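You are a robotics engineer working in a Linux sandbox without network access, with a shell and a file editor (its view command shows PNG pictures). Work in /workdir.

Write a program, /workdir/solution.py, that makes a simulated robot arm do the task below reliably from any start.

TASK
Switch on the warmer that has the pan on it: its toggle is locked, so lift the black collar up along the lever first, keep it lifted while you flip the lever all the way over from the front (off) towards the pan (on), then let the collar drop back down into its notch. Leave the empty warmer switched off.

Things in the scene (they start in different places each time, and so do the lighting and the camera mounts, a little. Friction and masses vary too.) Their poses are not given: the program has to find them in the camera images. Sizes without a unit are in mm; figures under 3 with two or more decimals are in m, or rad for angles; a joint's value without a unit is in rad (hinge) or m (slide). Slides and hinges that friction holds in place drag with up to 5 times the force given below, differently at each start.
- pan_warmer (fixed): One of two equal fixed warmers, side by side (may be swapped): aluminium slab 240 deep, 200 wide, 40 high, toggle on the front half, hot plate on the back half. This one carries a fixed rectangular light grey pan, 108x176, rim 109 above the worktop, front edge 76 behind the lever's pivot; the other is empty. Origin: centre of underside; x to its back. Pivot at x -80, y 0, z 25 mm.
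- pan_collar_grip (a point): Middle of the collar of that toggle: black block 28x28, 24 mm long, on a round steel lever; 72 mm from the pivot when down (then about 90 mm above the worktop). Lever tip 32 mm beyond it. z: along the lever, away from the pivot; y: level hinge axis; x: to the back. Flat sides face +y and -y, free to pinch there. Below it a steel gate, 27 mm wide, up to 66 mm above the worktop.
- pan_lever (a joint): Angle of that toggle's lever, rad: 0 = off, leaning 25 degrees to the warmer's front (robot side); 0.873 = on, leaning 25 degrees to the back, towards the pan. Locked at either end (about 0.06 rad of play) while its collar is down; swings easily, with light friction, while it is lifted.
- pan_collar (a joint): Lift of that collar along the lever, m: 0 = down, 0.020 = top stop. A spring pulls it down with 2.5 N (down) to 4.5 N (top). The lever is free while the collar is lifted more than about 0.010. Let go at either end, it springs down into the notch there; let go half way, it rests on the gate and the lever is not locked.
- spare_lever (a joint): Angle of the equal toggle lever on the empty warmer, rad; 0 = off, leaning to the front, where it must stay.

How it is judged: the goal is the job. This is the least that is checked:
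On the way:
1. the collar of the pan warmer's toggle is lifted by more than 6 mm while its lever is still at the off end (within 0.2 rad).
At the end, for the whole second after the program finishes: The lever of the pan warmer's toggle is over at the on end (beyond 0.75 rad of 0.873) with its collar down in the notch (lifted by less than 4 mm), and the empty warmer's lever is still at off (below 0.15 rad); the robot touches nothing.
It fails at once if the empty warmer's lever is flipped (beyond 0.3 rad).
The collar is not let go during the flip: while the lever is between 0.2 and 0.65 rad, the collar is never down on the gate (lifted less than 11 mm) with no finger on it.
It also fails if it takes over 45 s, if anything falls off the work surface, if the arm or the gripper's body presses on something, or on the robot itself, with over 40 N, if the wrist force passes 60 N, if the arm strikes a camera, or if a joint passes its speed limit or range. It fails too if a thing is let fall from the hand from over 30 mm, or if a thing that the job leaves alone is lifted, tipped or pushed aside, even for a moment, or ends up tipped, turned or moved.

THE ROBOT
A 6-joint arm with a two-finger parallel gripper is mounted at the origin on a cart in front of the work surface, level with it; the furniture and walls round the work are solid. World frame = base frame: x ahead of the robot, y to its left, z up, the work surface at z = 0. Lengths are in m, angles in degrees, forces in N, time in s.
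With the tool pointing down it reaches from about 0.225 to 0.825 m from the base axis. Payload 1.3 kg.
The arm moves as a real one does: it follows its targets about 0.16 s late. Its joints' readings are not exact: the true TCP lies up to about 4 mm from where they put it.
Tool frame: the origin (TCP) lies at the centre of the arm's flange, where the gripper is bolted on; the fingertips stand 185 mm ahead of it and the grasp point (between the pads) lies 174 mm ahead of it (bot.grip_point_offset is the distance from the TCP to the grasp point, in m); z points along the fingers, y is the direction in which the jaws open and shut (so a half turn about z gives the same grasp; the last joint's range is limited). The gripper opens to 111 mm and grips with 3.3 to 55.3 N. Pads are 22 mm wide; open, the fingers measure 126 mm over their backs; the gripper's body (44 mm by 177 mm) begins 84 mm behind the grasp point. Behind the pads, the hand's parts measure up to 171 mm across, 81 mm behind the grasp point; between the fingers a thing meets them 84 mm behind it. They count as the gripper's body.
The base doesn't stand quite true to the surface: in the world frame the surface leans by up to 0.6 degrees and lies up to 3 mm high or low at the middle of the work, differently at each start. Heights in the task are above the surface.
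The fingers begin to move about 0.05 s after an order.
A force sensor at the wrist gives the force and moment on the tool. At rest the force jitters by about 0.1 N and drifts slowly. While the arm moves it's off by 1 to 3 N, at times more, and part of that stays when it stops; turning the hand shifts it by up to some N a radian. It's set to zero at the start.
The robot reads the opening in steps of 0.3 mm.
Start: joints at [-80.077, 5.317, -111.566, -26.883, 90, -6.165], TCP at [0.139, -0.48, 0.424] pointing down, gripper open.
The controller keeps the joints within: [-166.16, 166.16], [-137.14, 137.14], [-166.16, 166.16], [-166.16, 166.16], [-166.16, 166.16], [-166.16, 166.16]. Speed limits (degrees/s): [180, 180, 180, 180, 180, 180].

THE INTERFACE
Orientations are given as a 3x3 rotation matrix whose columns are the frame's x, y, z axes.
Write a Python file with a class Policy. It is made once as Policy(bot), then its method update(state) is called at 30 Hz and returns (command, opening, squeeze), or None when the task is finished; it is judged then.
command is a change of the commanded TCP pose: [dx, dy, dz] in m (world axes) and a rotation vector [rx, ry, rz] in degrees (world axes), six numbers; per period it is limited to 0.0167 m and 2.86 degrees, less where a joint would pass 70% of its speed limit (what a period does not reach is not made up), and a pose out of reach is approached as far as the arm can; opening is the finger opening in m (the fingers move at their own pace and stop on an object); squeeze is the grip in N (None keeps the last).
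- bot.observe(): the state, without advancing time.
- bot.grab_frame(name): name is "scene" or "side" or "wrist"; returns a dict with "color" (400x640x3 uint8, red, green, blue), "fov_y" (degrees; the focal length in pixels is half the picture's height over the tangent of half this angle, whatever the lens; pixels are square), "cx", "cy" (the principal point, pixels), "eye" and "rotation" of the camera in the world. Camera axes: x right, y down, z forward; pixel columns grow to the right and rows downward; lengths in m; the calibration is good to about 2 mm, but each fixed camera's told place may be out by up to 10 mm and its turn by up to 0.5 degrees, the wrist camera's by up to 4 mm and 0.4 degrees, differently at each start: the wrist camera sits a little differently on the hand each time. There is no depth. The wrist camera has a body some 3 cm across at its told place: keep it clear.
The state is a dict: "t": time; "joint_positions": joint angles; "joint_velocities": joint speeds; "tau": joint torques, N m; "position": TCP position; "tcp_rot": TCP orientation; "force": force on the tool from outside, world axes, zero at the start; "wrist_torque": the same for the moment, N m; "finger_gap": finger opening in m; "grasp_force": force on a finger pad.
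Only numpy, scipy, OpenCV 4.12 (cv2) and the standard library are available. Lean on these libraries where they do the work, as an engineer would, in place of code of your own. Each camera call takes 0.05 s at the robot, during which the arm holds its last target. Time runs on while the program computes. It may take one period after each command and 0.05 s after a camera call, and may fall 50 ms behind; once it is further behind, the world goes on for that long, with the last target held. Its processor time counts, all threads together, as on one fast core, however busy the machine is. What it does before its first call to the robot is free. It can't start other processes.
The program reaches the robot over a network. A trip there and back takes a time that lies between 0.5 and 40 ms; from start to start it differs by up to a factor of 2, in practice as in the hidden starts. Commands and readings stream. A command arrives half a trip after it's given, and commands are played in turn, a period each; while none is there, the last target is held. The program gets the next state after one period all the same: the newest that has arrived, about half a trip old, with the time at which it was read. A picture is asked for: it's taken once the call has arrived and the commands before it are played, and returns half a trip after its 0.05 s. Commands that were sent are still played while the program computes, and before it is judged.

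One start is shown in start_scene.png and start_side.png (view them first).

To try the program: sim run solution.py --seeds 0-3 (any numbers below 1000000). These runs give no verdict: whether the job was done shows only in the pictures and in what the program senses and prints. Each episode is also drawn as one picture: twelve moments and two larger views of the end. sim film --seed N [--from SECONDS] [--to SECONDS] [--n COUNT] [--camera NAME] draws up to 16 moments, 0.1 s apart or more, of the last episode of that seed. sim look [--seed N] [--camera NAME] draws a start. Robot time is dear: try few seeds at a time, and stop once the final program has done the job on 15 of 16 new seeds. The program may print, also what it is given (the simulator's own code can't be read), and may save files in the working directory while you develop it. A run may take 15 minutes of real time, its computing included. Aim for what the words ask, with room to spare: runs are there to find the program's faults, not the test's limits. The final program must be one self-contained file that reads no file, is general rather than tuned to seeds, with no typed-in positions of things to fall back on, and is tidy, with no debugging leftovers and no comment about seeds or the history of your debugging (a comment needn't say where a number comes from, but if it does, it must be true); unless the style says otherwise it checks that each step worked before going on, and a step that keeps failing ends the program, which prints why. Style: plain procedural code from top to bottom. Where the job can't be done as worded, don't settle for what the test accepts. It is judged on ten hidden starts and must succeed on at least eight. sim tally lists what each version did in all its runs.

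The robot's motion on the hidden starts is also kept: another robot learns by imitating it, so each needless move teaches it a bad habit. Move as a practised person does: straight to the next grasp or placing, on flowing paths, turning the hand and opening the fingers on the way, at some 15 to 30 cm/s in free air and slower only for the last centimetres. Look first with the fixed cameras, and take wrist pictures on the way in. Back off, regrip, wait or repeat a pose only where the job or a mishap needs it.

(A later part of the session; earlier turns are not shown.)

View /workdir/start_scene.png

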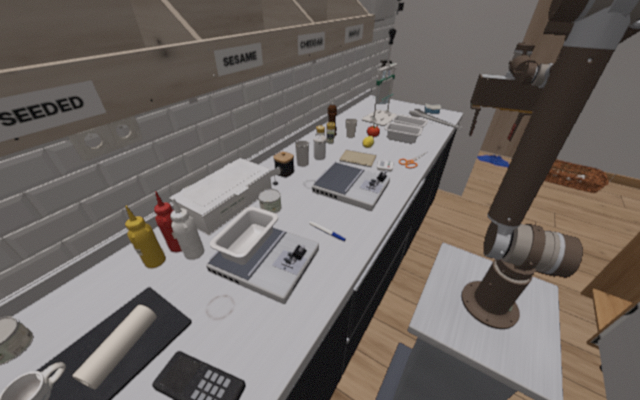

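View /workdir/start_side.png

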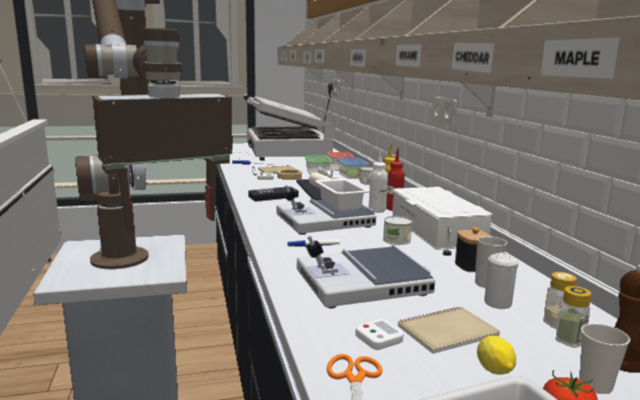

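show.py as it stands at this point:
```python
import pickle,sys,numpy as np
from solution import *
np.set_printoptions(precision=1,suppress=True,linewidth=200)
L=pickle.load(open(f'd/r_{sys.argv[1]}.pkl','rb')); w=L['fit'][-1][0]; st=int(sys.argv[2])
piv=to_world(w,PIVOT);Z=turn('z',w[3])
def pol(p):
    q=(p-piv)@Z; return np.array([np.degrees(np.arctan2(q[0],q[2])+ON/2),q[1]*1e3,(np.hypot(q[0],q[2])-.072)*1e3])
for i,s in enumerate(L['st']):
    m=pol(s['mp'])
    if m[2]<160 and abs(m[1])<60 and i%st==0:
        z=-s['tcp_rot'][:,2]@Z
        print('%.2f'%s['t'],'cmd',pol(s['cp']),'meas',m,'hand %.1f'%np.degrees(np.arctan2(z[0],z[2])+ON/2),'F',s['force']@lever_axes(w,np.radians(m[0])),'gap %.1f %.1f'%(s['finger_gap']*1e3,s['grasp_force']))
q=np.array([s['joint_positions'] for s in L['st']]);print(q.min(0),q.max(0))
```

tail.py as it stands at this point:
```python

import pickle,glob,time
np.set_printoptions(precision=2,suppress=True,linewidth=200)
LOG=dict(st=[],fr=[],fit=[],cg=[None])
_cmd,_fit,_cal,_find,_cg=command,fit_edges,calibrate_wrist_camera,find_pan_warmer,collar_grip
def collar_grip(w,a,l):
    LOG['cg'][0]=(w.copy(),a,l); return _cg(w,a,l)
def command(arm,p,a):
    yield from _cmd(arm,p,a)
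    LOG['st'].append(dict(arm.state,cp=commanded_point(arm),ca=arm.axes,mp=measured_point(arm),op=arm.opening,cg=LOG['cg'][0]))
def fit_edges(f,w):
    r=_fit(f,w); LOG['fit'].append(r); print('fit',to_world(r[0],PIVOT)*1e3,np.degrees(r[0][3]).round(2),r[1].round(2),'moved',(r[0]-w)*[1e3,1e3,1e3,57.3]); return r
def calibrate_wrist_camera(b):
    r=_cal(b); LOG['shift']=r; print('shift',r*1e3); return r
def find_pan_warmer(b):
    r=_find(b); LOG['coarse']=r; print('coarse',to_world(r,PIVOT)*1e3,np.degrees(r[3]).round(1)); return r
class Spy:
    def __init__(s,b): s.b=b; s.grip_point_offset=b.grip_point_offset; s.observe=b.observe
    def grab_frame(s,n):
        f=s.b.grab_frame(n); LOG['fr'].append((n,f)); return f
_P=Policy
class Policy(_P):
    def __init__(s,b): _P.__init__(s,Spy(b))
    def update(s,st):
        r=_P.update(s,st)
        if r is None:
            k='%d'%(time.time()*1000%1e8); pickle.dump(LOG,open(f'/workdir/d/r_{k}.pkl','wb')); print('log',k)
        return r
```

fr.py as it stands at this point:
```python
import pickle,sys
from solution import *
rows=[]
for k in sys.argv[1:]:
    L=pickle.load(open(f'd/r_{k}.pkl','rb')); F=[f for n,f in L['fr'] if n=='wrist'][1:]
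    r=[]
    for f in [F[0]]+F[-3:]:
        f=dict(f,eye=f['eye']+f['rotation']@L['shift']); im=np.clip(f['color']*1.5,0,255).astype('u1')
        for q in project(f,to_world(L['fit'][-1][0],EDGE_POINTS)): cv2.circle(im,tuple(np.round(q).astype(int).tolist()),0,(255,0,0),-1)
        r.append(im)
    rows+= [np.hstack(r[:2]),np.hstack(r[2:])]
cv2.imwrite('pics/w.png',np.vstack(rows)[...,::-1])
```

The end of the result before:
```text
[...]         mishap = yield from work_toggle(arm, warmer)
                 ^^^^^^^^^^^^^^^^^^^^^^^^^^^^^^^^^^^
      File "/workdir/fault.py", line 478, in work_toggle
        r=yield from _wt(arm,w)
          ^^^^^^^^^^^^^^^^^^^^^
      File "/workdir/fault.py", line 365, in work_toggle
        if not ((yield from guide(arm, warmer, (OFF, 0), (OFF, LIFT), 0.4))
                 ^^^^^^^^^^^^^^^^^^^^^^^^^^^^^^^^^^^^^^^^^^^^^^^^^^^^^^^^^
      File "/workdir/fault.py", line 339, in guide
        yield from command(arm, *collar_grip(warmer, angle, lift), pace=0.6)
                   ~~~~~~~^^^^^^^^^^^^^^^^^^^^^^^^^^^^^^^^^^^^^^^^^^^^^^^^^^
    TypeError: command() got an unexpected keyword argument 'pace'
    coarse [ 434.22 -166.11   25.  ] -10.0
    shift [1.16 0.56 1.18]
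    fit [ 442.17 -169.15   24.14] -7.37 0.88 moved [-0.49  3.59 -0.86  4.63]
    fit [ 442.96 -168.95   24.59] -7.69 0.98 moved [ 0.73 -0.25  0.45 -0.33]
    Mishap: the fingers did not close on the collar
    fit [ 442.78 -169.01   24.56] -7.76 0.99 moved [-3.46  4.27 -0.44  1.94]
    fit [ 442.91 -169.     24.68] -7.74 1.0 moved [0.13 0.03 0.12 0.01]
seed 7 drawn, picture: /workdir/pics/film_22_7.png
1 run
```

```bash
cd /workdir; sed -i 's/def command(arm,p,a):/def command(arm,p,a,**k):/; s/_cmd(arm,p,a)/_cmd(arm,p,a,**k)/' tail.py; cat solution.py tail.py ft.py > fault.py; sim run fault.py --seeds 7; cat solution.py
```

```text
seed 7: ran (16.7 s, 0.05 s of it while the program computed)
  peaks (forces smoothed over 0.04 s; joint_speed as a share of its limit): {'wrist_N': 26.61, 'joint_speed': 0.61}
  printed:
    coarse [ 434.22 -166.11   25.  ] -10.0
    shift [1.16 0.57 1.18]
    fit [ 442.13 -169.18   24.25] -7.36 0.86 moved [-0.53  3.57 -0.75  4.64]
    fit [ 442.93 -168.98   24.62] -7.67 0.98 moved [ 0.75 -0.23  0.36 -0.31]
    Mishap: the fingers did not close on the collar
    fit [ 442.82 -169.02   24.48] -7.74 0.99 moved [-3.4   4.29 -0.52  1.93]
    fit [ 442.77 -168.97   24.76] -7.76 0.98 moved [-0.05  0.02  0.27 -0.02]
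    Mishap: the lever did not go all the way over
    fit [ 443.04 -168.96   24.58] -7.7 0.99 moved [ 0.28  3.09 -0.42  4.06]
    fit [ 442.93 -168.89   24.68] -7.74 0.99 moved [-0.12  0.02  0.1  -0.03]
    Switched on: the lever is seen at 0.83 rad with its collar down.
    log 14211012
seed 7 drawn, picture: /workdir/pics/film_23_7.png
1 run
"""Switch on the warmer that carries the pan: lift the toggle's collar, flip the lever, seat the collar.

The fixed cameras find the two warmers and the pan; the wrist camera fixes the toggle's place on the
way in. The hand pinches the collar in line with the lever and turns with it about the pivot.
Functions that move the arm are generators: they yield one command per period.
"""
from types import SimpleNamespace

import cv2
import numpy as np
from scipy.interpolate import BPoly
from scipy.optimize import least_squares
from scipy.spatial.transform import Rotation

cv2.setNumThreads(1)

# The warmer, in its own frame (x to its back, origin under its middle). Metres and radians.
SLAB_TOP = 0.040
PLATE_FRONT, PLATE_SIDE = -0.017, 0.095    # the dark hot plate
MOUNT_BACK, MOUNT_SIDE = -0.0427, 0.0304   # the grey plate under the toggle
PIVOT = np.array([-0.080, 0.0, 0.025])
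OFF, ON = 0.0, 0.873                       # lever angles; upright is half way
COLLAR_RADIUS = 0.072                      # pivot to the middle of the collar when it is down
COLLAR_WIDTH, COLLAR_LENGTH = 0.028, 0.024
PLAY = 0.06                                # of the lever in either notch
FREE_LIFT, LIFT = 0.011, 0.018             # clear of the gate; just under the top stop

# The robot.
PERIOD = 1 / 30
MAX_STEP, MAX_TURN = 0.016, np.radians(2.8)
START_TCP, START_YAW = np.array([0.139, -0.480, 0.424]), np.radians(-73.912)
PAD_MIDDLES = np.array([[0.0005, -0.057, 0.152], [0.0005, 0.057, 0.152]])   # tool frame, fully open
CRUISE, SPEED_UP, SLOW_DOWN = 0.26, 0.7, 0.2   # m/s, m/s^2, m/s^2
OPENING = 0.060
SQUEEZE, JAM_FORCE = 25.0, 18.0                # N
ATTEMPTS = 3


class Failure(Exception):
    """A step that cannot be made to work; it ends the program."""


# ------------------------------------------------------------------ geometry
# A warmer's pose is an array (x, y, z, yaw).

def turn(axis, angle):
    return Rotation.from_rotvec(angle * np.eye(3)["xyz".index(axis)]).as_matrix()


def to_world(warmer, points):
    return points @ turn("z", warmer[3]).T + warmer[:3]


def lever_axes(warmer, angle):
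    """Columns: towards the back, along the hinge, up along the lever."""
    return turn("z", warmer[3]) @ turn("y", angle - ON / 2)


def collar_grip(warmer, angle, lift):
    """Grasp point and tool orientation that hold the collar, the fingers pointing down the lever."""
    axes = lever_axes(warmer, angle)
    return to_world(warmer, PIVOT) + axes[:, 2] * (COLLAR_RADIUS + lift), axes @ turn("x", np.pi)


def grid(xs, ys, z):
    return np.array([(x, y, z) for x in xs for y in ys])


def ease(share):
    share = np.clip(share, 0, 1)
    return share * share * (3 - 2 * share)


# ------------------------------------------------------------------ pictures

def lens(frame):
    """The matrix that takes a world direction to homogeneous pixel coordinates."""
    focal = frame["color"].shape[0] / 2 / np.tan(np.radians(frame["fov_y"] / 2))
    return np.array([[focal, 0, frame["cx"]], [0, focal, frame["cy"]], [0, 0, 1]]) @ frame["rotation"].T


def project(frame, points):
    seen = (points - frame["eye"]) @ lens(frame).T
    return seen[..., :2] / seen[..., 2:]


def grey(frame):
    image = cv2.cvtColor(frame["color"], cv2.COLOR_RGB2GRAY).astype(np.float32)
    return cv2.GaussianBlur(image, (0, 0), 0.7)


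def sample(image, pixels):
    return cv2.remap(image, pixels.astype(np.float32), None, cv2.INTER_LINEAR, borderMode=cv2.BORDER_REPLICATE)


# ------------------------------------------------------------------ finding the warmers

def shade_model():
    """Spots on a switched-off warmer that a pan hardly hides, and their shades (zero mean, unit norm)."""
    across = np.linspace(-0.085, 0.085, 9)
    spread = (-0.008, 0.0, 0.008)
    slab = np.vstack([grid((-0.025, -0.036), across, SLAB_TOP),
                      grid(np.linspace(-0.11, -0.05, 4), (-0.088, -0.07, 0.07, 0.088), SLAB_TOP),
                      grid((-0.1, -0.06), (-0.045, 0.045), SLAB_TOP)])
    plate = np.vstack([grid((0.0, 0.008), across, SLAB_TOP),
                       grid(np.linspace(0.02, 0.105, 5), (-0.088, 0.088), SLAB_TOP)])
    gate = grid((-0.086, -0.074), (-0.01, 0.01), 0.058)
    collar = PIVOT + grid(spread, spread, COLLAR_RADIUS) @ turn("y", OFF - ON / 2).T
    parts = (slab, plate, gate, collar)
    shades = np.repeat((1.0, 0.4, 0.35, 0.1), [len(part) for part in parts])
    shades -= shades.mean()
    return np.vstack(parts), (shades / np.linalg.norm(shades)).astype(np.float32)


SPOTS, SHADES = shade_model()


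def match_shades(frame, xs, ys, yaws):
    """Correlate the shade model with a picture over a grid of poses. Returns the poses and their scores."""
    image, matrix, places = grey(frame), lens(frame), grid(xs, ys, 0.0)
    origins = (matrix @ (places - frame["eye"]).T).astype(np.float32)
    scores = []
    for yaw in yaws:
        u, v, depth = origins[:, :, None] + (matrix @ turn("z", yaw) @ SPOTS.T).astype(np.float32)[:, None]
        values = cv2.remap(image, u / depth, v / depth, cv2.INTER_LINEAR, borderMode=cv2.BORDER_REPLICATE)
        values -= values.mean(axis=1, keepdims=True)
        scores.append(values @ SHADES / (np.linalg.norm(values, axis=1) + 10))
    poses = np.column_stack([np.tile(places, (len(yaws), 1)), np.repeat(yaws, len(places))])
    return poses, np.concatenate(scores)


def match_near(frame, warmer):
    shifts = np.linspace(-0.033, 0.033, 23)
    yaws = warmer[3] + np.radians(np.linspace(-10, 10, 11))
    poses, scores = match_shades(frame, warmer[0] + shifts, warmer[1] + shifts, yaws)
    return poses[scores.argmax()], scores.max()


def plate_cover(frame, warmer):
    """Share of the hot plate that looks lighter than the bare strip along its front."""
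    rows = np.r_[-0.032, 0.002, np.linspace(0.025, 0.1, 8)]
    spots = grid(rows, np.linspace(-0.075, 0.075, 11), SLAB_TOP)
    values = sample(grey(frame), project(frame, to_world(warmer, spots)).reshape(len(rows), -1, 2))
    slab, bare = np.median(values[:2], axis=1)
    return np.mean(values[2:] > bare + 0.2 * (slab - bare))


def find_pan_warmer(bot):
    """Search the worktop within reach for the two warmers and return the rough pose of the one with the pan."""
    search = np.arange(0.3, 0.825, 0.012), np.arange(-0.6, 0.6, 0.012), np.radians(np.arange(-28, 29, 8))
    for _ in range(ATTEMPTS):
        scene, side = bot.grab_frame("scene"), bot.grab_frame("side")
        poses, scores = match_shades(scene, *search)
        scores += match_shades(side, *search)[1]
        found = []
        for _ in range(4):
            guess = poses[scores.argmax()]
            scores[np.linalg.norm(poses[:, :2] - guess[:2], axis=1) < 0.15] = -np.inf
            (in_scene, scene_score), (in_side, side_score) = match_near(scene, guess), match_near(side, guess)
            found.append(SimpleNamespace(pose=in_scene, score=(scene_score + side_score) / 2,
                                         cover=plate_cover(scene, in_scene)))
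        pair = sorted(found, key=lambda warmer: warmer.score)[-2:]
        empty, loaded = sorted(pair, key=lambda warmer: warmer.cover)
        if pair[0].score > 0.72 and loaded.cover > empty.cover + 0.15:
            return loaded.pose
    raise Failure("the fixed cameras do not show one warmer with a pan and one without")


# ------------------------------------------------------------------ the wrist camera

def calibrate_wrist_camera(bot):
    """How far the camera is from its told place (camera axes), judged by the two red finger pads."""
    for _ in range(ATTEMPTS):
        frame, state = bot.grab_frame("wrist"), bot.observe()
        red, green, blue = cv2.split(cv2.GaussianBlur(frame["color"].astype(np.float32), (0, 0), 0.7))
        redness = red - green - 1.3 * np.abs(green - blue)
        half = len(redness) // 2
        mask = (redness > 0.18 * np.percentile(redness[half:], 99.5)).astype(np.uint8)
        mask[:half] = 0
        mask = cv2.morphologyEx(mask, cv2.MORPH_OPEN, np.ones((3, 3), np.uint8))
        outlines = cv2.findContours(mask, cv2.RETR_EXTERNAL, cv2.CHAIN_APPROX_SIMPLE)[0]
        if len(outlines) < 2:
            continue
        moments = [cv2.moments(cv2.convexHull(pad)) for pad in sorted(outlines, key=cv2.contourArea)[-2:]]
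        seen = np.array(sorted((m["m10"] / m["m00"], m["m01"] / m["m00"]) for m in moments))
        pads = state["position"] + PAD_MIDDLES @ state["tcp_rot"].T
        shift = least_squares(lambda s: (project(frame, pads - frame["rotation"] @ s) - seen).ravel(),
                              np.zeros(3), x_scale=0.001).x
        if np.abs(shift).max() < 0.008:
            return shift
    raise Failure("the wrist camera does not show the finger pads where they should be")


def wrist_picture(arm):
    frame = arm.bot.grab_frame("wrist")
    return dict(frame, eye=frame["eye"] + frame["rotation"] @ arm.camera_shift)


def edge_model():
    """Points on the outlines of a switched-off warmer's dark parts, with anticlockwise tangents."""
    def on_collar(x, y):
        return PIVOT + turn("y", OFF - ON / 2) @ (x, y, COLLAR_RADIUS + COLLAR_LENGTH / 2)

    half, plate_top = COLLAR_WIDTH / 2, SLAB_TOP + 0.002
    edges = [((PLATE_FRONT, 0.09, SLAB_TOP), (PLATE_FRONT, -0.09, SLAB_TOP), 24),
             ((-0.014, -PLATE_SIDE, plate_top), (0.012, -PLATE_SIDE, plate_top), 12),
             ((0.012, PLATE_SIDE, plate_top), (-0.014, PLATE_SIDE, plate_top), 12),
             ((MOUNT_BACK, -0.026, SLAB_TOP), (MOUNT_BACK, 0.026, SLAB_TOP), 8),
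             ((-0.048, MOUNT_SIDE, SLAB_TOP), (-0.108, MOUNT_SIDE, SLAB_TOP), 8),
             ((-0.108, -MOUNT_SIDE, SLAB_TOP), (-0.048, -MOUNT_SIDE, SLAB_TOP), 8),
             (on_collar(0.008, half), on_collar(-0.008, half), 8),
             (on_collar(-0.008, -half), on_collar(0.008, -half), 8)]
    points = np.vstack([np.linspace(a, b, count) for a, b, count in edges])
    tangents = np.vstack([np.tile(np.subtract(b, a), (count, 1)) for a, b, count in edges])
    return points, tangents / np.linalg.norm(tangents, axis=1, keepdims=True)


EDGE_POINTS, EDGE_TANGENTS = edge_model()


def fit_edges(frame, warmer):
    """Refine the pose against a wrist picture. Returns it and the share of edge points that fit."""
    linear = grey(frame)
    relative = np.log(linear + 10)   # favours the edge of a dark part over lighter edges beside it
    for image, reach in ((relative, 8), (relative, 4), (linear, 1.5)):
        pixels = project(frame, to_world(warmer, EDGE_POINTS))
        along = project(frame, to_world(warmer, EDGE_POINTS + 0.001 * EDGE_TANGENTS)) - pixels
        outward = along[:, ::-1] * (-1, 1) / np.linalg.norm(along, axis=1, keepdims=True)
        offsets = np.arange(-reach, reach + 0.1, 0.25)
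        rays = pixels[:, None] + offsets[:, None] * outward[:, None]
        rise = sample(image, rays + 0.7 * outward[:, None]) - sample(image, rays - 0.7 * outward[:, None])
        edges = pixels + offsets[rise.argmax(axis=1), None] * outward
        fit = least_squares(lambda pose: np.sum((project(frame, to_world(pose, EDGE_POINTS)) - edges) * outward, 1),
                            warmer, loss="soft_l1", f_scale=reach / 5, x_scale=(1, 1, 1, 10), ftol=1e-3)
        warmer = fit.x
    return warmer, np.mean(np.abs(fit.fun) < 1.2)


def locate_toggle(arm, warmer, rough):
    for _ in range(ATTEMPTS):
        frame = wrist_picture(arm)
        pose, share = fit_edges(frame, match_near(frame, warmer)[0] if rough else warmer)
        if share > 0.7 and abs(pose[2]) < 0.015:
            return pose
        rough = True
    raise Failure("the wrist camera does not show the toggle where the warmer was seen")


def seen_lever_angle(frame, warmer):
    """The lever angle that puts the front edge of a seated collar where the picture shows it.

    The camera looks from behind the lever, so a collar left up on the gate reads as a smaller angle.
    """
    top, sides = COLLAR_RADIUS + COLLAR_LENGTH / 2, (-0.0095, -0.008, 0.008, 0.0095)
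    dark = grid((-0.013, -0.012, -0.006, 0.0, 0.008), sides, top)
    light = grid((-0.016, -0.015), sides, top)
    angles = np.arange(OFF, ON + 0.1, 0.005)
    axes = np.array([lever_axes(warmer, angle).T for angle in angles])
    image = np.log(grey(frame) + 10)
    inside, outside = (sample(image, project(frame, to_world(warmer, PIVOT) + spots @ axes)).mean(axis=1)
                       for spots in (dark, light))
    return angles[np.argmax(outside - inside)]


# ------------------------------------------------------------------ moving

def command(arm, point, axes, pace=1.0):
    """Send the grasp point and the tool's axes towards a pose for one period, and take the next state.

    arm.tcp and arm.axes add up what was sent, so steps are kept below those the controller would cut short.
    """
    step = point - axes[:, 2] * arm.bot.grip_point_offset - arm.tcp
    spin = Rotation.from_matrix(axes @ arm.axes.T).as_rotvec()
    scale = pace / max(pace, np.linalg.norm(step) / MAX_STEP, np.linalg.norm(spin) / MAX_TURN)
    arm.tcp = arm.tcp + scale * step
    arm.axes = Rotation.from_rotvec(scale * spin).as_matrix() @ arm.axes
    arm.state = yield np.r_[scale * step, np.degrees(scale * spin)], arm.opening, SQUEEZE


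def commanded_point(arm):
    return arm.tcp + arm.axes[:, 2] * arm.bot.grip_point_offset


def measured_point(arm):
    return arm.state["position"] + arm.state["tcp_rot"][:, 2] * arm.bot.grip_point_offset


def wait_for(arm, condition, seconds):
    """Hold the pose until the condition is met. Returns whether it was met in time."""
    for _ in range(round(seconds / PERIOD)):
        if condition():
            return True
        yield from command(arm, commanded_point(arm), arm.axes)
    return False


def approach(arm, warmer):
    """Sweep over to the toggle and down its lever in one curve, with two wrist pictures on the way in.

    Returns the refined pose of the warmer.
    """
    start, start_axes = commanded_point(arm), arm.axes
    shares = np.linspace(0, 1, 200)
    looks, aim, share, speed = [0.14, 0.06], warmer, 0.0, 0.0
    arm.opening = OPENING
    while share < 1:
        aim = aim + 0.25 * (warmer - aim)
        goal, axes = collar_grip(aim, OFF, 0)
        up = -axes[:, 2] * min(0.2, np.linalg.norm(goal - start))
        bow = (start + goal + up) / 2
        clearance = min(np.linalg.norm(start[:2]), np.linalg.norm(goal[:2]))
        bow[:2] *= max(1, clearance / np.linalg.norm(bow[:2]))   # swing round the base, not past it
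        curve = BPoly(np.array([start, bow, goal + up, goal + up / 2, goal])[:, None], (0, 1))
        lengths = np.r_[0, np.cumsum(np.linalg.norm(np.diff(curve(shares), axis=0), axis=1))]
        done = np.interp(share, shares, lengths)
        speed = min(CRUISE, speed + SPEED_UP * PERIOD, np.sqrt(2 * SLOW_DOWN * (lengths[-1] - done)) + 0.005)
        done += speed * PERIOD
        share = np.interp(done, lengths, shares)
        spin = Rotation.from_matrix(axes @ start_axes.T).as_rotvec() * ease(done / max(lengths[-1] - 0.06, 0.02))
        yield from command(arm, curve(share), Rotation.from_rotvec(spin).as_matrix() @ start_axes)
        if looks and lengths[-1] - done < looks[0]:
            warmer = locate_toggle(arm, warmer, rough=len(looks) == 2)
            looks.pop(0)
    return warmer


# ------------------------------------------------------------------ working the toggle

def felt_toggle(arm, warmer):
    """Lever angle and collar lift, as the arm's readings give them while it holds the collar."""
    back, _, up = (measured_point(arm) - to_world(warmer, PIVOT)) @ turn("z", warmer[3])
    return SimpleNamespace(angle=np.arctan2(back, up) + ON / 2, lift=np.hypot(back, up) - COLLAR_RADIUS)


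def guide(arm, warmer, start, end, seconds, limit=JAM_FORCE):
    """Lead the held collar from one (angle, lift) to another. Returns False if it jams on the way."""
    for share in ease(np.linspace(0, 1, round(seconds / PERIOD) + 1)[1:]):
        angle, lift = np.add(start, share * np.subtract(end, start))
        yield from command(arm, *collar_grip(warmer, angle, lift), pace=0.6)
        if np.linalg.norm(arm.state["force"]) > limit:
            return False
    return True


def holds_collar(arm):
    return abs(arm.state["finger_gap"] - COLLAR_WIDTH) < 0.003


def pinch(arm, warmer):
    goal, _ = collar_grip(warmer, OFF, 0)
    if not (yield from wait_for(arm, lambda: np.linalg.norm(measured_point(arm) - goal) < 0.005, 1.5)):
        return False
    arm.opening = 0.0
    gripped = yield from wait_for(arm, lambda: arm.state["grasp_force"] > SQUEEZE / 2, 1.0)
    return gripped and holds_collar(arm)


def work_toggle(arm, warmer):
    """Pinch and lift the collar, flip the lever, lower the collar. Returns what went wrong, if anything."""
    def reached(test):
        return (yield from wait_for(arm, lambda: test(felt_toggle(arm, warmer)), 1.0)) and holds_collar(arm)

    if not (yield from pinch(arm, warmer)):
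        return "the fingers did not close on the collar"
    if not ((yield from guide(arm, warmer, (OFF, 0), (OFF, LIFT), 0.4))
            and (yield from reached(lambda felt: felt.lift > FREE_LIFT))):
        return "the collar did not come up"
    if not ((yield from guide(arm, warmer, (OFF, LIFT), (ON, LIFT), 1.7))
            and (yield from reached(lambda felt: felt.angle > ON - PLAY))):
        return "the lever did not go all the way over"
    if not ((yield from guide(arm, warmer, (ON, LIFT), (ON, 0), 0.4))
            and (yield from reached(lambda felt: felt.lift < 0.004))):
        return "the collar did not go down into its notch"
    return None


def put_back(arm, warmer):
    """After a mishap, return a held toggle to off rather than let it go half way."""
    felt = felt_toggle(arm, warmer)
    lift = LIFT if felt.angle > 0.2 else felt.lift
    stops = (felt.angle, felt.lift), (felt.angle, lift), (OFF, lift), (OFF, 0)
    for start, end, seconds in zip(stops, stops[1:], (0.4, 0.2 + 2 * abs(felt.angle), 0.5)):
        if not (yield from guide(arm, warmer, start, end, seconds, limit=2 * JAM_FORCE)):
            raise Failure("the toggle is jammed")


def let_go(arm, retreat):
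    """Open the fingers and draw the hand away by the given vector."""
    arm.opening = OPENING
    if not (yield from wait_for(arm, lambda: arm.state["finger_gap"] > COLLAR_WIDTH + 0.008, 1.0)):
        raise Failure("the fingers do not open")
    start, axes = commanded_point(arm), arm.axes
    for share in ease(np.linspace(0, 1, 19)[1:]):
        yield from command(arm, start + share * retreat, axes)


# ------------------------------------------------------------------ the job

def switch_on(bot):
    arm = SimpleNamespace(bot=bot, state=(yield), opening=OPENING,
                          tcp=START_TCP, axes=turn("z", START_YAW) @ turn("x", np.pi))
    warmer = find_pan_warmer(bot)
    arm.camera_shift = calibrate_wrist_camera(bot)

    for _ in range(ATTEMPTS):
        warmer = yield from approach(arm, warmer)
        mishap = yield from work_toggle(arm, warmer)
        if not mishap:
            break
        print("Mishap:", mishap)
        if holds_collar(arm):
            yield from put_back(arm, warmer)
        yield from let_go(arm, 0.09 * lever_axes(warmer, OFF)[:, 2])
        # At rest and free, the readings show the true command, whatever the controller cut short.
        yield from wait_for(arm, lambda: np.abs(arm.state["joint_velocities"]).max() < 0.5, 1.0)
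        arm.tcp, arm.axes = arm.state["position"], arm.state["tcp_rot"]
    else:
        raise Failure(mishap)

    yield from let_go(arm, np.array([0, 0, 0.07]))
    angle = seen_lever_angle(wrist_picture(arm), warmer)
    if angle < ON - 1.25 * PLAY:
        raise Failure(f"after letting go, the lever is seen at {angle:.2f} rad, short of its notch")
    print(f"Switched on: the lever is seen at {angle:.2f} rad with its collar down.")


class Policy:
    def __init__(self, bot):
        self.job = switch_on(bot)
        next(self.job)

    def update(self, state):
        try:
            return self.job.send(state)
        except Failure as failure:
            print("Stopped:", failure)
        except StopIteration:
            pass
        return None
```

```bash
cd /workdir; python3 show.py 14211012 2 | tail -26; cat > end.py <<'E'
import pickle,sys
from solution import *
ims=[]
for k in sys.argv[1:]:
    L=pickle.load(open(f'd/r_{k}.pkl','rb')); w=L['fit'][-1][0]; f=L['fr'][-1][1]
    f=dict(f,eye=f['eye']+f['rotation']@L['shift']); piv=to_world(w,PIVOT);A=lever_axes(w,ON)
    c=project(f,piv+A[:,2]*.08).astype(int)-55
    im=cv2.resize(np.clip(f['color'][c[1]:c[1]+110,c[0]:c[0]+110]*1.4,0,255).astype('u1'),None,fx=4,fy=4,interpolation=2)
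    P=[piv+A@(x,y,.084) for x,y in((.014,.014),(.014,-.014),(-.014,-.014),(-.014,.014))]
    cv2.polylines(im,[((project(f,np.array(P))-c+.5)*4).astype('i4')],True,(255,0,0))
    for p in [piv+A[:,2]*.104,to_world(w,np.array([-.08,.025,.04])),to_world(w,np.array([-.08,-.025,.04]))]: cv2.circle(im,tuple(((project(f,p)-c+.5)*4).astype(int).tolist()),3,(0,255,0),-1)
    cv2.putText(im,'%s %.3f'%(k,seen_lever_angle(f,w)),(5,20),0,.6,(0,0,255),2);ims.append(im)
while len(ims)%4: ims.append(ims[0]*0)
cv2.imwrite('pics/w.png',np.vstack([np.hstack(ims[i:i+4]) for i in range(0,len(ims),4)])[...,::-1])
E
python3 end.py 14006995 14008478 14113556 14114789 14113557 14114396 14211012
```

View /workdir/pics/w.png

```text
13.74 cmd [45. -0. 18.] meas [38.4 -0.5 18.3] hand 39.4 F [ 2.5 -1.6 -5.3] gap 27.8 25.0
13.81 cmd [46.7 -0.  18. ] meas [40.6 -0.6 18.2] hand 41.7 F [ 2.6 -1.2 -4.3] gap 27.8 25.0
13.88 cmd [48.1 -0.  18. ] meas [42.7 -0.6 18.1] hand 43.7 F [ 1.9 -0.4 -5.6] gap 27.8 25.0
13.94 cmd [49.1 -0.  18. ] meas [44.4 -0.6 18.1] hand 45.5 F [ 2.5 -0.7 -5. ] gap 27.8 25.0
14.01 cmd [49.8 -0.  18. ] meas [45.9 -0.6 18. ] hand 47.0 F [ 2.6 -1.  -5.5] gap 27.8 25.0
14.07 cmd [50. -0. 18.] meas [47.  -0.6 17.9] hand 48.1 F [ 2.2 -1.  -5. ] gap 27.8 25.0
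14.14 cmd [50.  -0.  16.7] meas [47.7 -0.6 17.8] hand 48.9 F [ 2.  -0.7 -4.4] gap 27.8 25.0
14.21 cmd [50.  -0.  13.3] meas [48.2 -0.6 17.6] hand 49.4 F [ 1.  -0.6 -4.5] gap 27.8 25.0
14.28 cmd [50. -0.  9.] meas [48.6 -0.5 16.2] hand 49.7 F [ 0.4 -0.5 -4.3] gap 27.8 25.0
14.34 cmd [50.  -0.   4.7] meas [48.9 -0.4 14.1] hand 49.9 F [ 0.1 -0.3 -4.5] gap 27.8 25.0
14.41 cmd [50.  -0.   1.3] meas [49.2 -0.4 11.8] hand 50.0 F [-3.4  1.3 -3.5] gap 27.8 25.0
14.47 cmd [50.  0.  0.] meas [49.4 -0.3  7.7] hand 50.0 F [-4.6  0.6 -4.3] gap 27.8 25.0
14.54 cmd [50.  0.  0.] meas [49.5 -0.3  4.4] hand 50.1 F [-4.2  1.  -4.1] gap 27.8 25.0
14.61 cmd [50.  0.  0.] meas [49.5 -0.3  2.7] hand 50.1 F [-4.4  1.3 -4.2] gap 27.8 25.0
14.68 cmd [50.  0.  0.] meas [51.3 -1.5  4.2] hand 49.5 F [ 0.6  0.  -0.5] gap 30.5 0.0
14.74 cmd [50.  0.  0.] meas [52.  -1.8  6.4] hand 49.1 F [-0.8 -0.4  1.1] gap 39.1 0.0
14.81 cmd [49.2  0.   2.2] meas [51.4 -0.6  3.7] hand 49.5 F [-0.9  0.3 -1.8] gap 49.1 0.0
14.88 cmd [47.3  0.   8.1] meas [52.  -0.5  5.5] hand 49.3 F [-0.4  0.3  1.2] gap 57.1 0.0
14.94 cmd [45.1  0.  16.8] meas [50.5 -0.1  3. ] hand 49.9 F [-0.7 -0.5  0.8] gap 59.2 0.0
15.01 cmd [42.9  0.  27.2] meas [47.5  1.   2.6] hand 50.6 F [ 0.1  0.  -1.4] gap 59.8 0.0
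15.07 cmd [41.   0.  38.3] meas [45.5  1.2  9.8] hand 50.6 F [ 0.4 -0.1 -0.2] gap 60.1 0.0
15.14 cmd [39.6  0.  49. ] meas [43.8  0.7 20.3] hand 50.4 F [0.4 0.1 0. ] gap 60.1 0.0
15.21 cmd [38.5  0.  58. ] meas [42.   0.7 30.8] hand 50.3 F [ 0.8  0.3 -0.4] gap 60.1 0.0
15.28 cmd [37.9  0.  64.3] meas [40.6  0.6 41.1] hand 50.3 F [ 0.3 -0.6 -0. ] gap 60.1 0.0
15.34 cmd [37.7  0.  66.6] meas [39.6  0.5 50.3] hand 50.2 F [-0.2 -0.2  1. ] gap 60.1 0.0
[ -79.9  -15.1 -151.7 -113.2   83.4  -28.1] [-23.3  30.7 -99.5  -8.4 102.4  -4.2]
```

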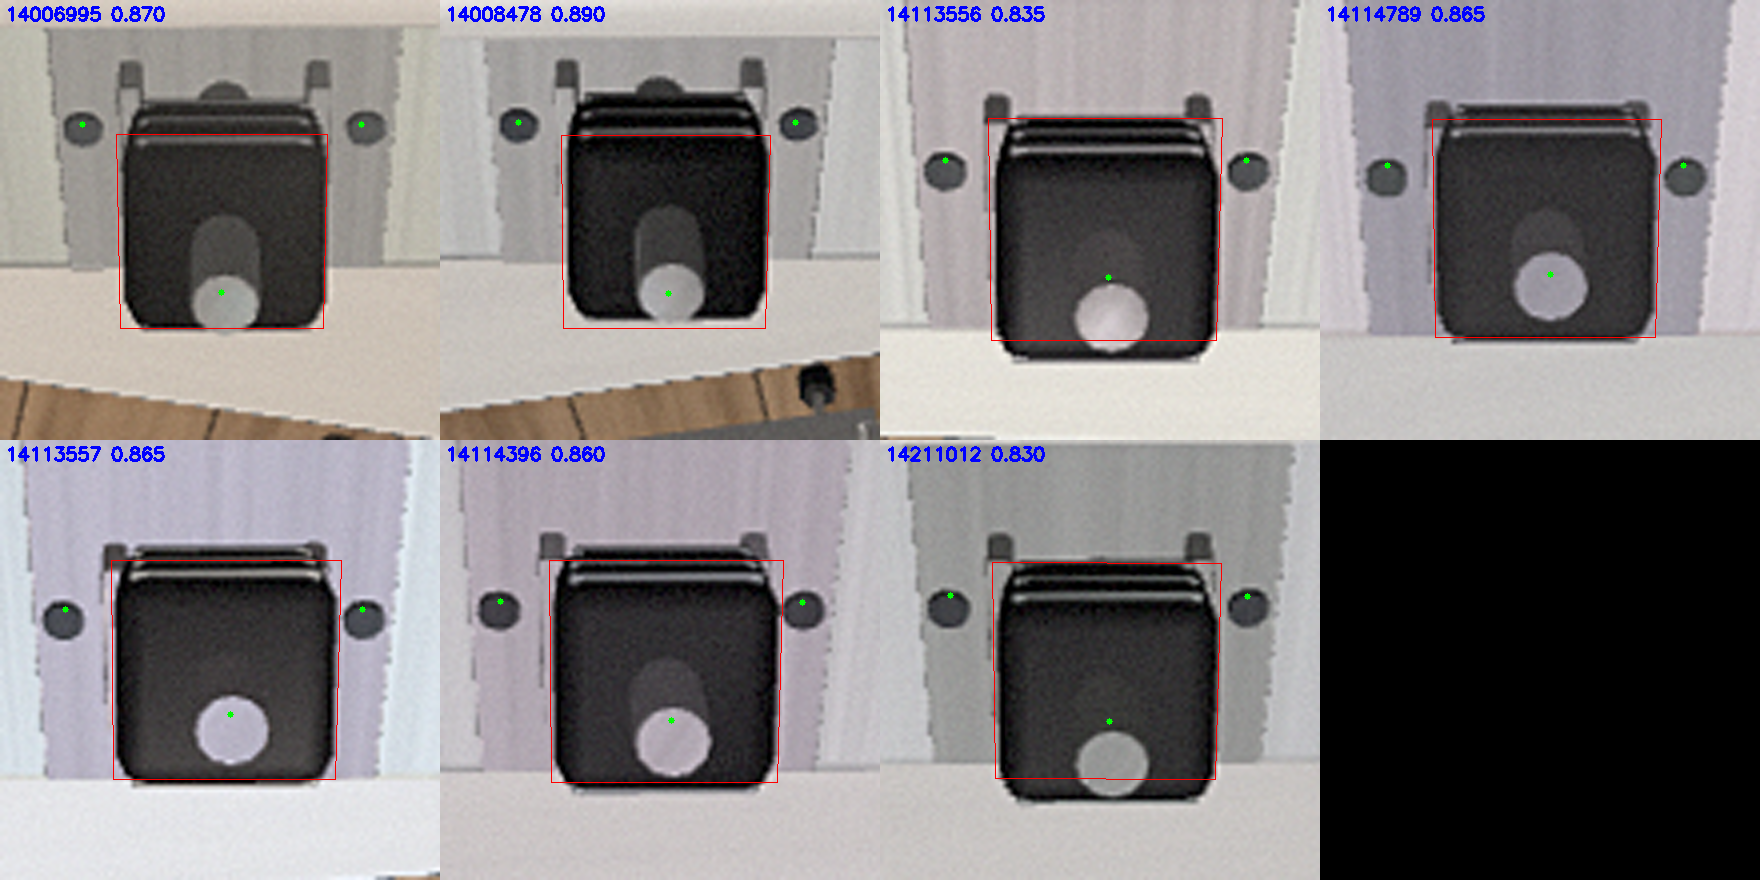

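```bash
cd /workdir; python3 - <<'E'
s=open('solution.py').read()
s=s.replace("arm.opening, SQUEEZE\n","arm.opening, arm.squeeze\n")
s=s.replace("state=(yield), opening=OPENING,","state=(yield), opening=OPENING, squeeze=SQUEEZE,")
s=s.replace("    arm.opening = 0.0\n","    arm.opening, arm.squeeze = 0.0, SQUEEZE\n")
s=s.replace("(ON, LIFT), (ON, 0), 0.4","(ON, LIFT), (ON, -0.002), 0.4")
s=s.replace('''    """Open the fingers and draw the hand away by the given vector."""
''','''    """Relax the grip so that the lever does not spring back, open, and draw the hand away by the given vector."""
    for squeeze in np.geomspace(SQUEEZE / 2, LIGHT_SQUEEZE, 5):
        arm.squeeze = squeeze
        yield from command(arm, commanded_point(arm), arm.axes)
''')
s=s.replace("SQUEEZE, JAM_FORCE = 25.0, 18.0                # N","SQUEEZE, LIGHT_SQUEEZE = 25.0, 3.3             # N\nJAM_FORCE = 18.0                               # N")
open('solution.py','w').write(s)
E
cat solution.py tail.py > dev.py; sim run dev.py --seeds 3,7,2 | tee o.txt; for k in $(grep '^ *log' o.txt | awk '{print $2}'); do python3 show.py $k 2 | tail -20|head -14; echo; done
```

```text
seed 3: ran (8.02 s)
  peaks (forces smoothed over 0.04 s; joint_speed as a share of its limit): {'wrist_N': 6.21, 'joint_speed': 0.39}
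  printed:
    coarse [ 430. -222.   25.] 0.0
    shift [0.02 0.69 1.91]
    fit [ 427.45 -223.92   21.92] 2.7 0.9 moved [ 0.36  4.85 -3.08  2.7 ]
    fit [ 427.73 -223.83   21.83] 2.43 1.0 moved [ 0.29 -0.29 -0.09 -0.27]
    Switched on: the lever is seen at 0.86 rad with its collar down.
    log 14252043
seed 7: ran (8.27 s)
  peaks (forces smoothed over 0.04 s; joint_speed as a share of its limit): {'wrist_N': 6.84, 'joint_speed': 0.47}
  printed:
    coarse [ 434.22 -166.11   25.  ] -10.0
    shift [1.16 0.56 1.18]
    fit [ 442.17 -169.15   24.14] -7.37 0.88 moved [-0.49  3.59 -0.86  4.63]
    fit [ 442.96 -168.95   24.59] -7.69 0.98 moved [ 0.73 -0.25  0.45 -0.33]
    Switched on: the lever is seen at 0.86 rad with its collar down.
    log 14252043
seed 2: ran (9.56 s)
  peaks (forces smoothed over 0.04 s; joint_speed as a share of its limit): {'wrist_N': 6.63, 'joint_speed': 0.41}
  printed:
    coarse [434.75 220.63  25.  ] -12.0
    shift [-0.24 -2.14 -3.39]
    fit [444.08 206.41  27.67] -11.24 0.83 moved [0.54 4.82 2.67 2.76]
    fit [443.95 206.64  28.31] -11.82 0.99 moved [-0.29 -0.56  0.64 -0.58]
    Switched on: the lever is seen at 0.89 rad with its collar down.
    log 14253439
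seed 2 drawn, picture: /workdir/pics/film_26_2.png
seed 3 drawn, picture: /workdir/pics/film_26_3.png
seed 7 drawn, picture: /workdir/pics/film_26_7.png
3 run


6.97 cmd [50.   0.  12.8] meas [47.7 -0.2 16.4] hand 49.7 F [ 1.5  2.1 -4.9] gap 27.8 25.0
7.03 cmd [50. -0.  8.] meas [48.  -0.2 14.6] hand 49.9 F [ 1.1  2.5 -5. ] gap 27.8 25.0
7.10 cmd [50.  -0.   3.2] meas [48.5 -0.1 12.6] hand 50.1 F [-1.4  0.9 -4.2] gap 27.8 25.0
7.17 cmd [50.  -0.  -0.5] meas [48.8 -0.1  9. ] hand 50.1 F [-2.8  0.4 -3.6] gap 27.8 24.9
7.23 cmd [50. -0. -2.] meas [48.9 -0.2  4.3] hand 50.2 F [-3.9  0.7 -3.8] gap 27.8 24.9
7.30 cmd [50. -0. -2.] meas [49.2 -0.2  1.1] hand 50.2 F [-3.3  1.2 -3.6] gap 28.1 12.5
7.37 cmd [50. -0. -2.] meas [49.6 -0.2 -0.2] hand 50.1 F [-4.3  1.4 -3.5] gap 28.1 6.4
7.43 cmd [50. -0. -2.] meas [49.6 -0.2 -1.1] hand 50.1 F [-4.1  1.2 -3.3] gap 28.1 3.3
7.50 cmd [50. -0. -2.] meas [50.3 -0.5 -1.1] hand 49.9 F [ 0.1  1.7 -2.4] gap 28.7 0.9
7.57 cmd [50. -0. -2.] meas [52.9 -3.8  1.9] hand 49.1 F [-0.5  0.3  1.2] gap 35.5 0.3
7.63 cmd [49.8 -0.  -1.4] meas [53.3 -5.7  0.6] hand 49.4 F [ 0.3 -0.  -1.7] gap 45.3 0.0
7.70 cmd [48.3 -0.   2.7] meas [53.9 -5.7  2. ] hand 49.3 F [ 0.6  0.7 -0. ] gap 55.1 0.0
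7.77 cmd [46.1 -0.  10.2] meas [53.1 -6.1  0.8] hand 49.7 F [ 0.2  0.3 -1. ] gap 58.9 0.0
7.83 cmd [43.8 -0.  19.9] meas [50.2 -6.5 -1.2] hand 50.4 F [ 0.9 -1.  -1.7] gap 59.8 0.0

Traceback (most recent call last):
  File "/workdir/show.py", line 4, in <module>
    L=pickle.load(open(f'd/r_{sys.argv[1]}.pkl','rb')); w=L['fit'][-1][0]; st=int(sys.argv[2])
_pickle.UnpicklingError: invalid load key, '\x15'.
Traceback (most recent call last):
  File "/workdir/show.py", line 4, in <module>
    L=pickle.load(open(f'd/r_{sys.argv[1]}.pkl','rb')); w=L['fit'][-1][0]; st=int(sys.argv[2])
_pickle.UnpicklingError: invalid load key, '\x15'.
```

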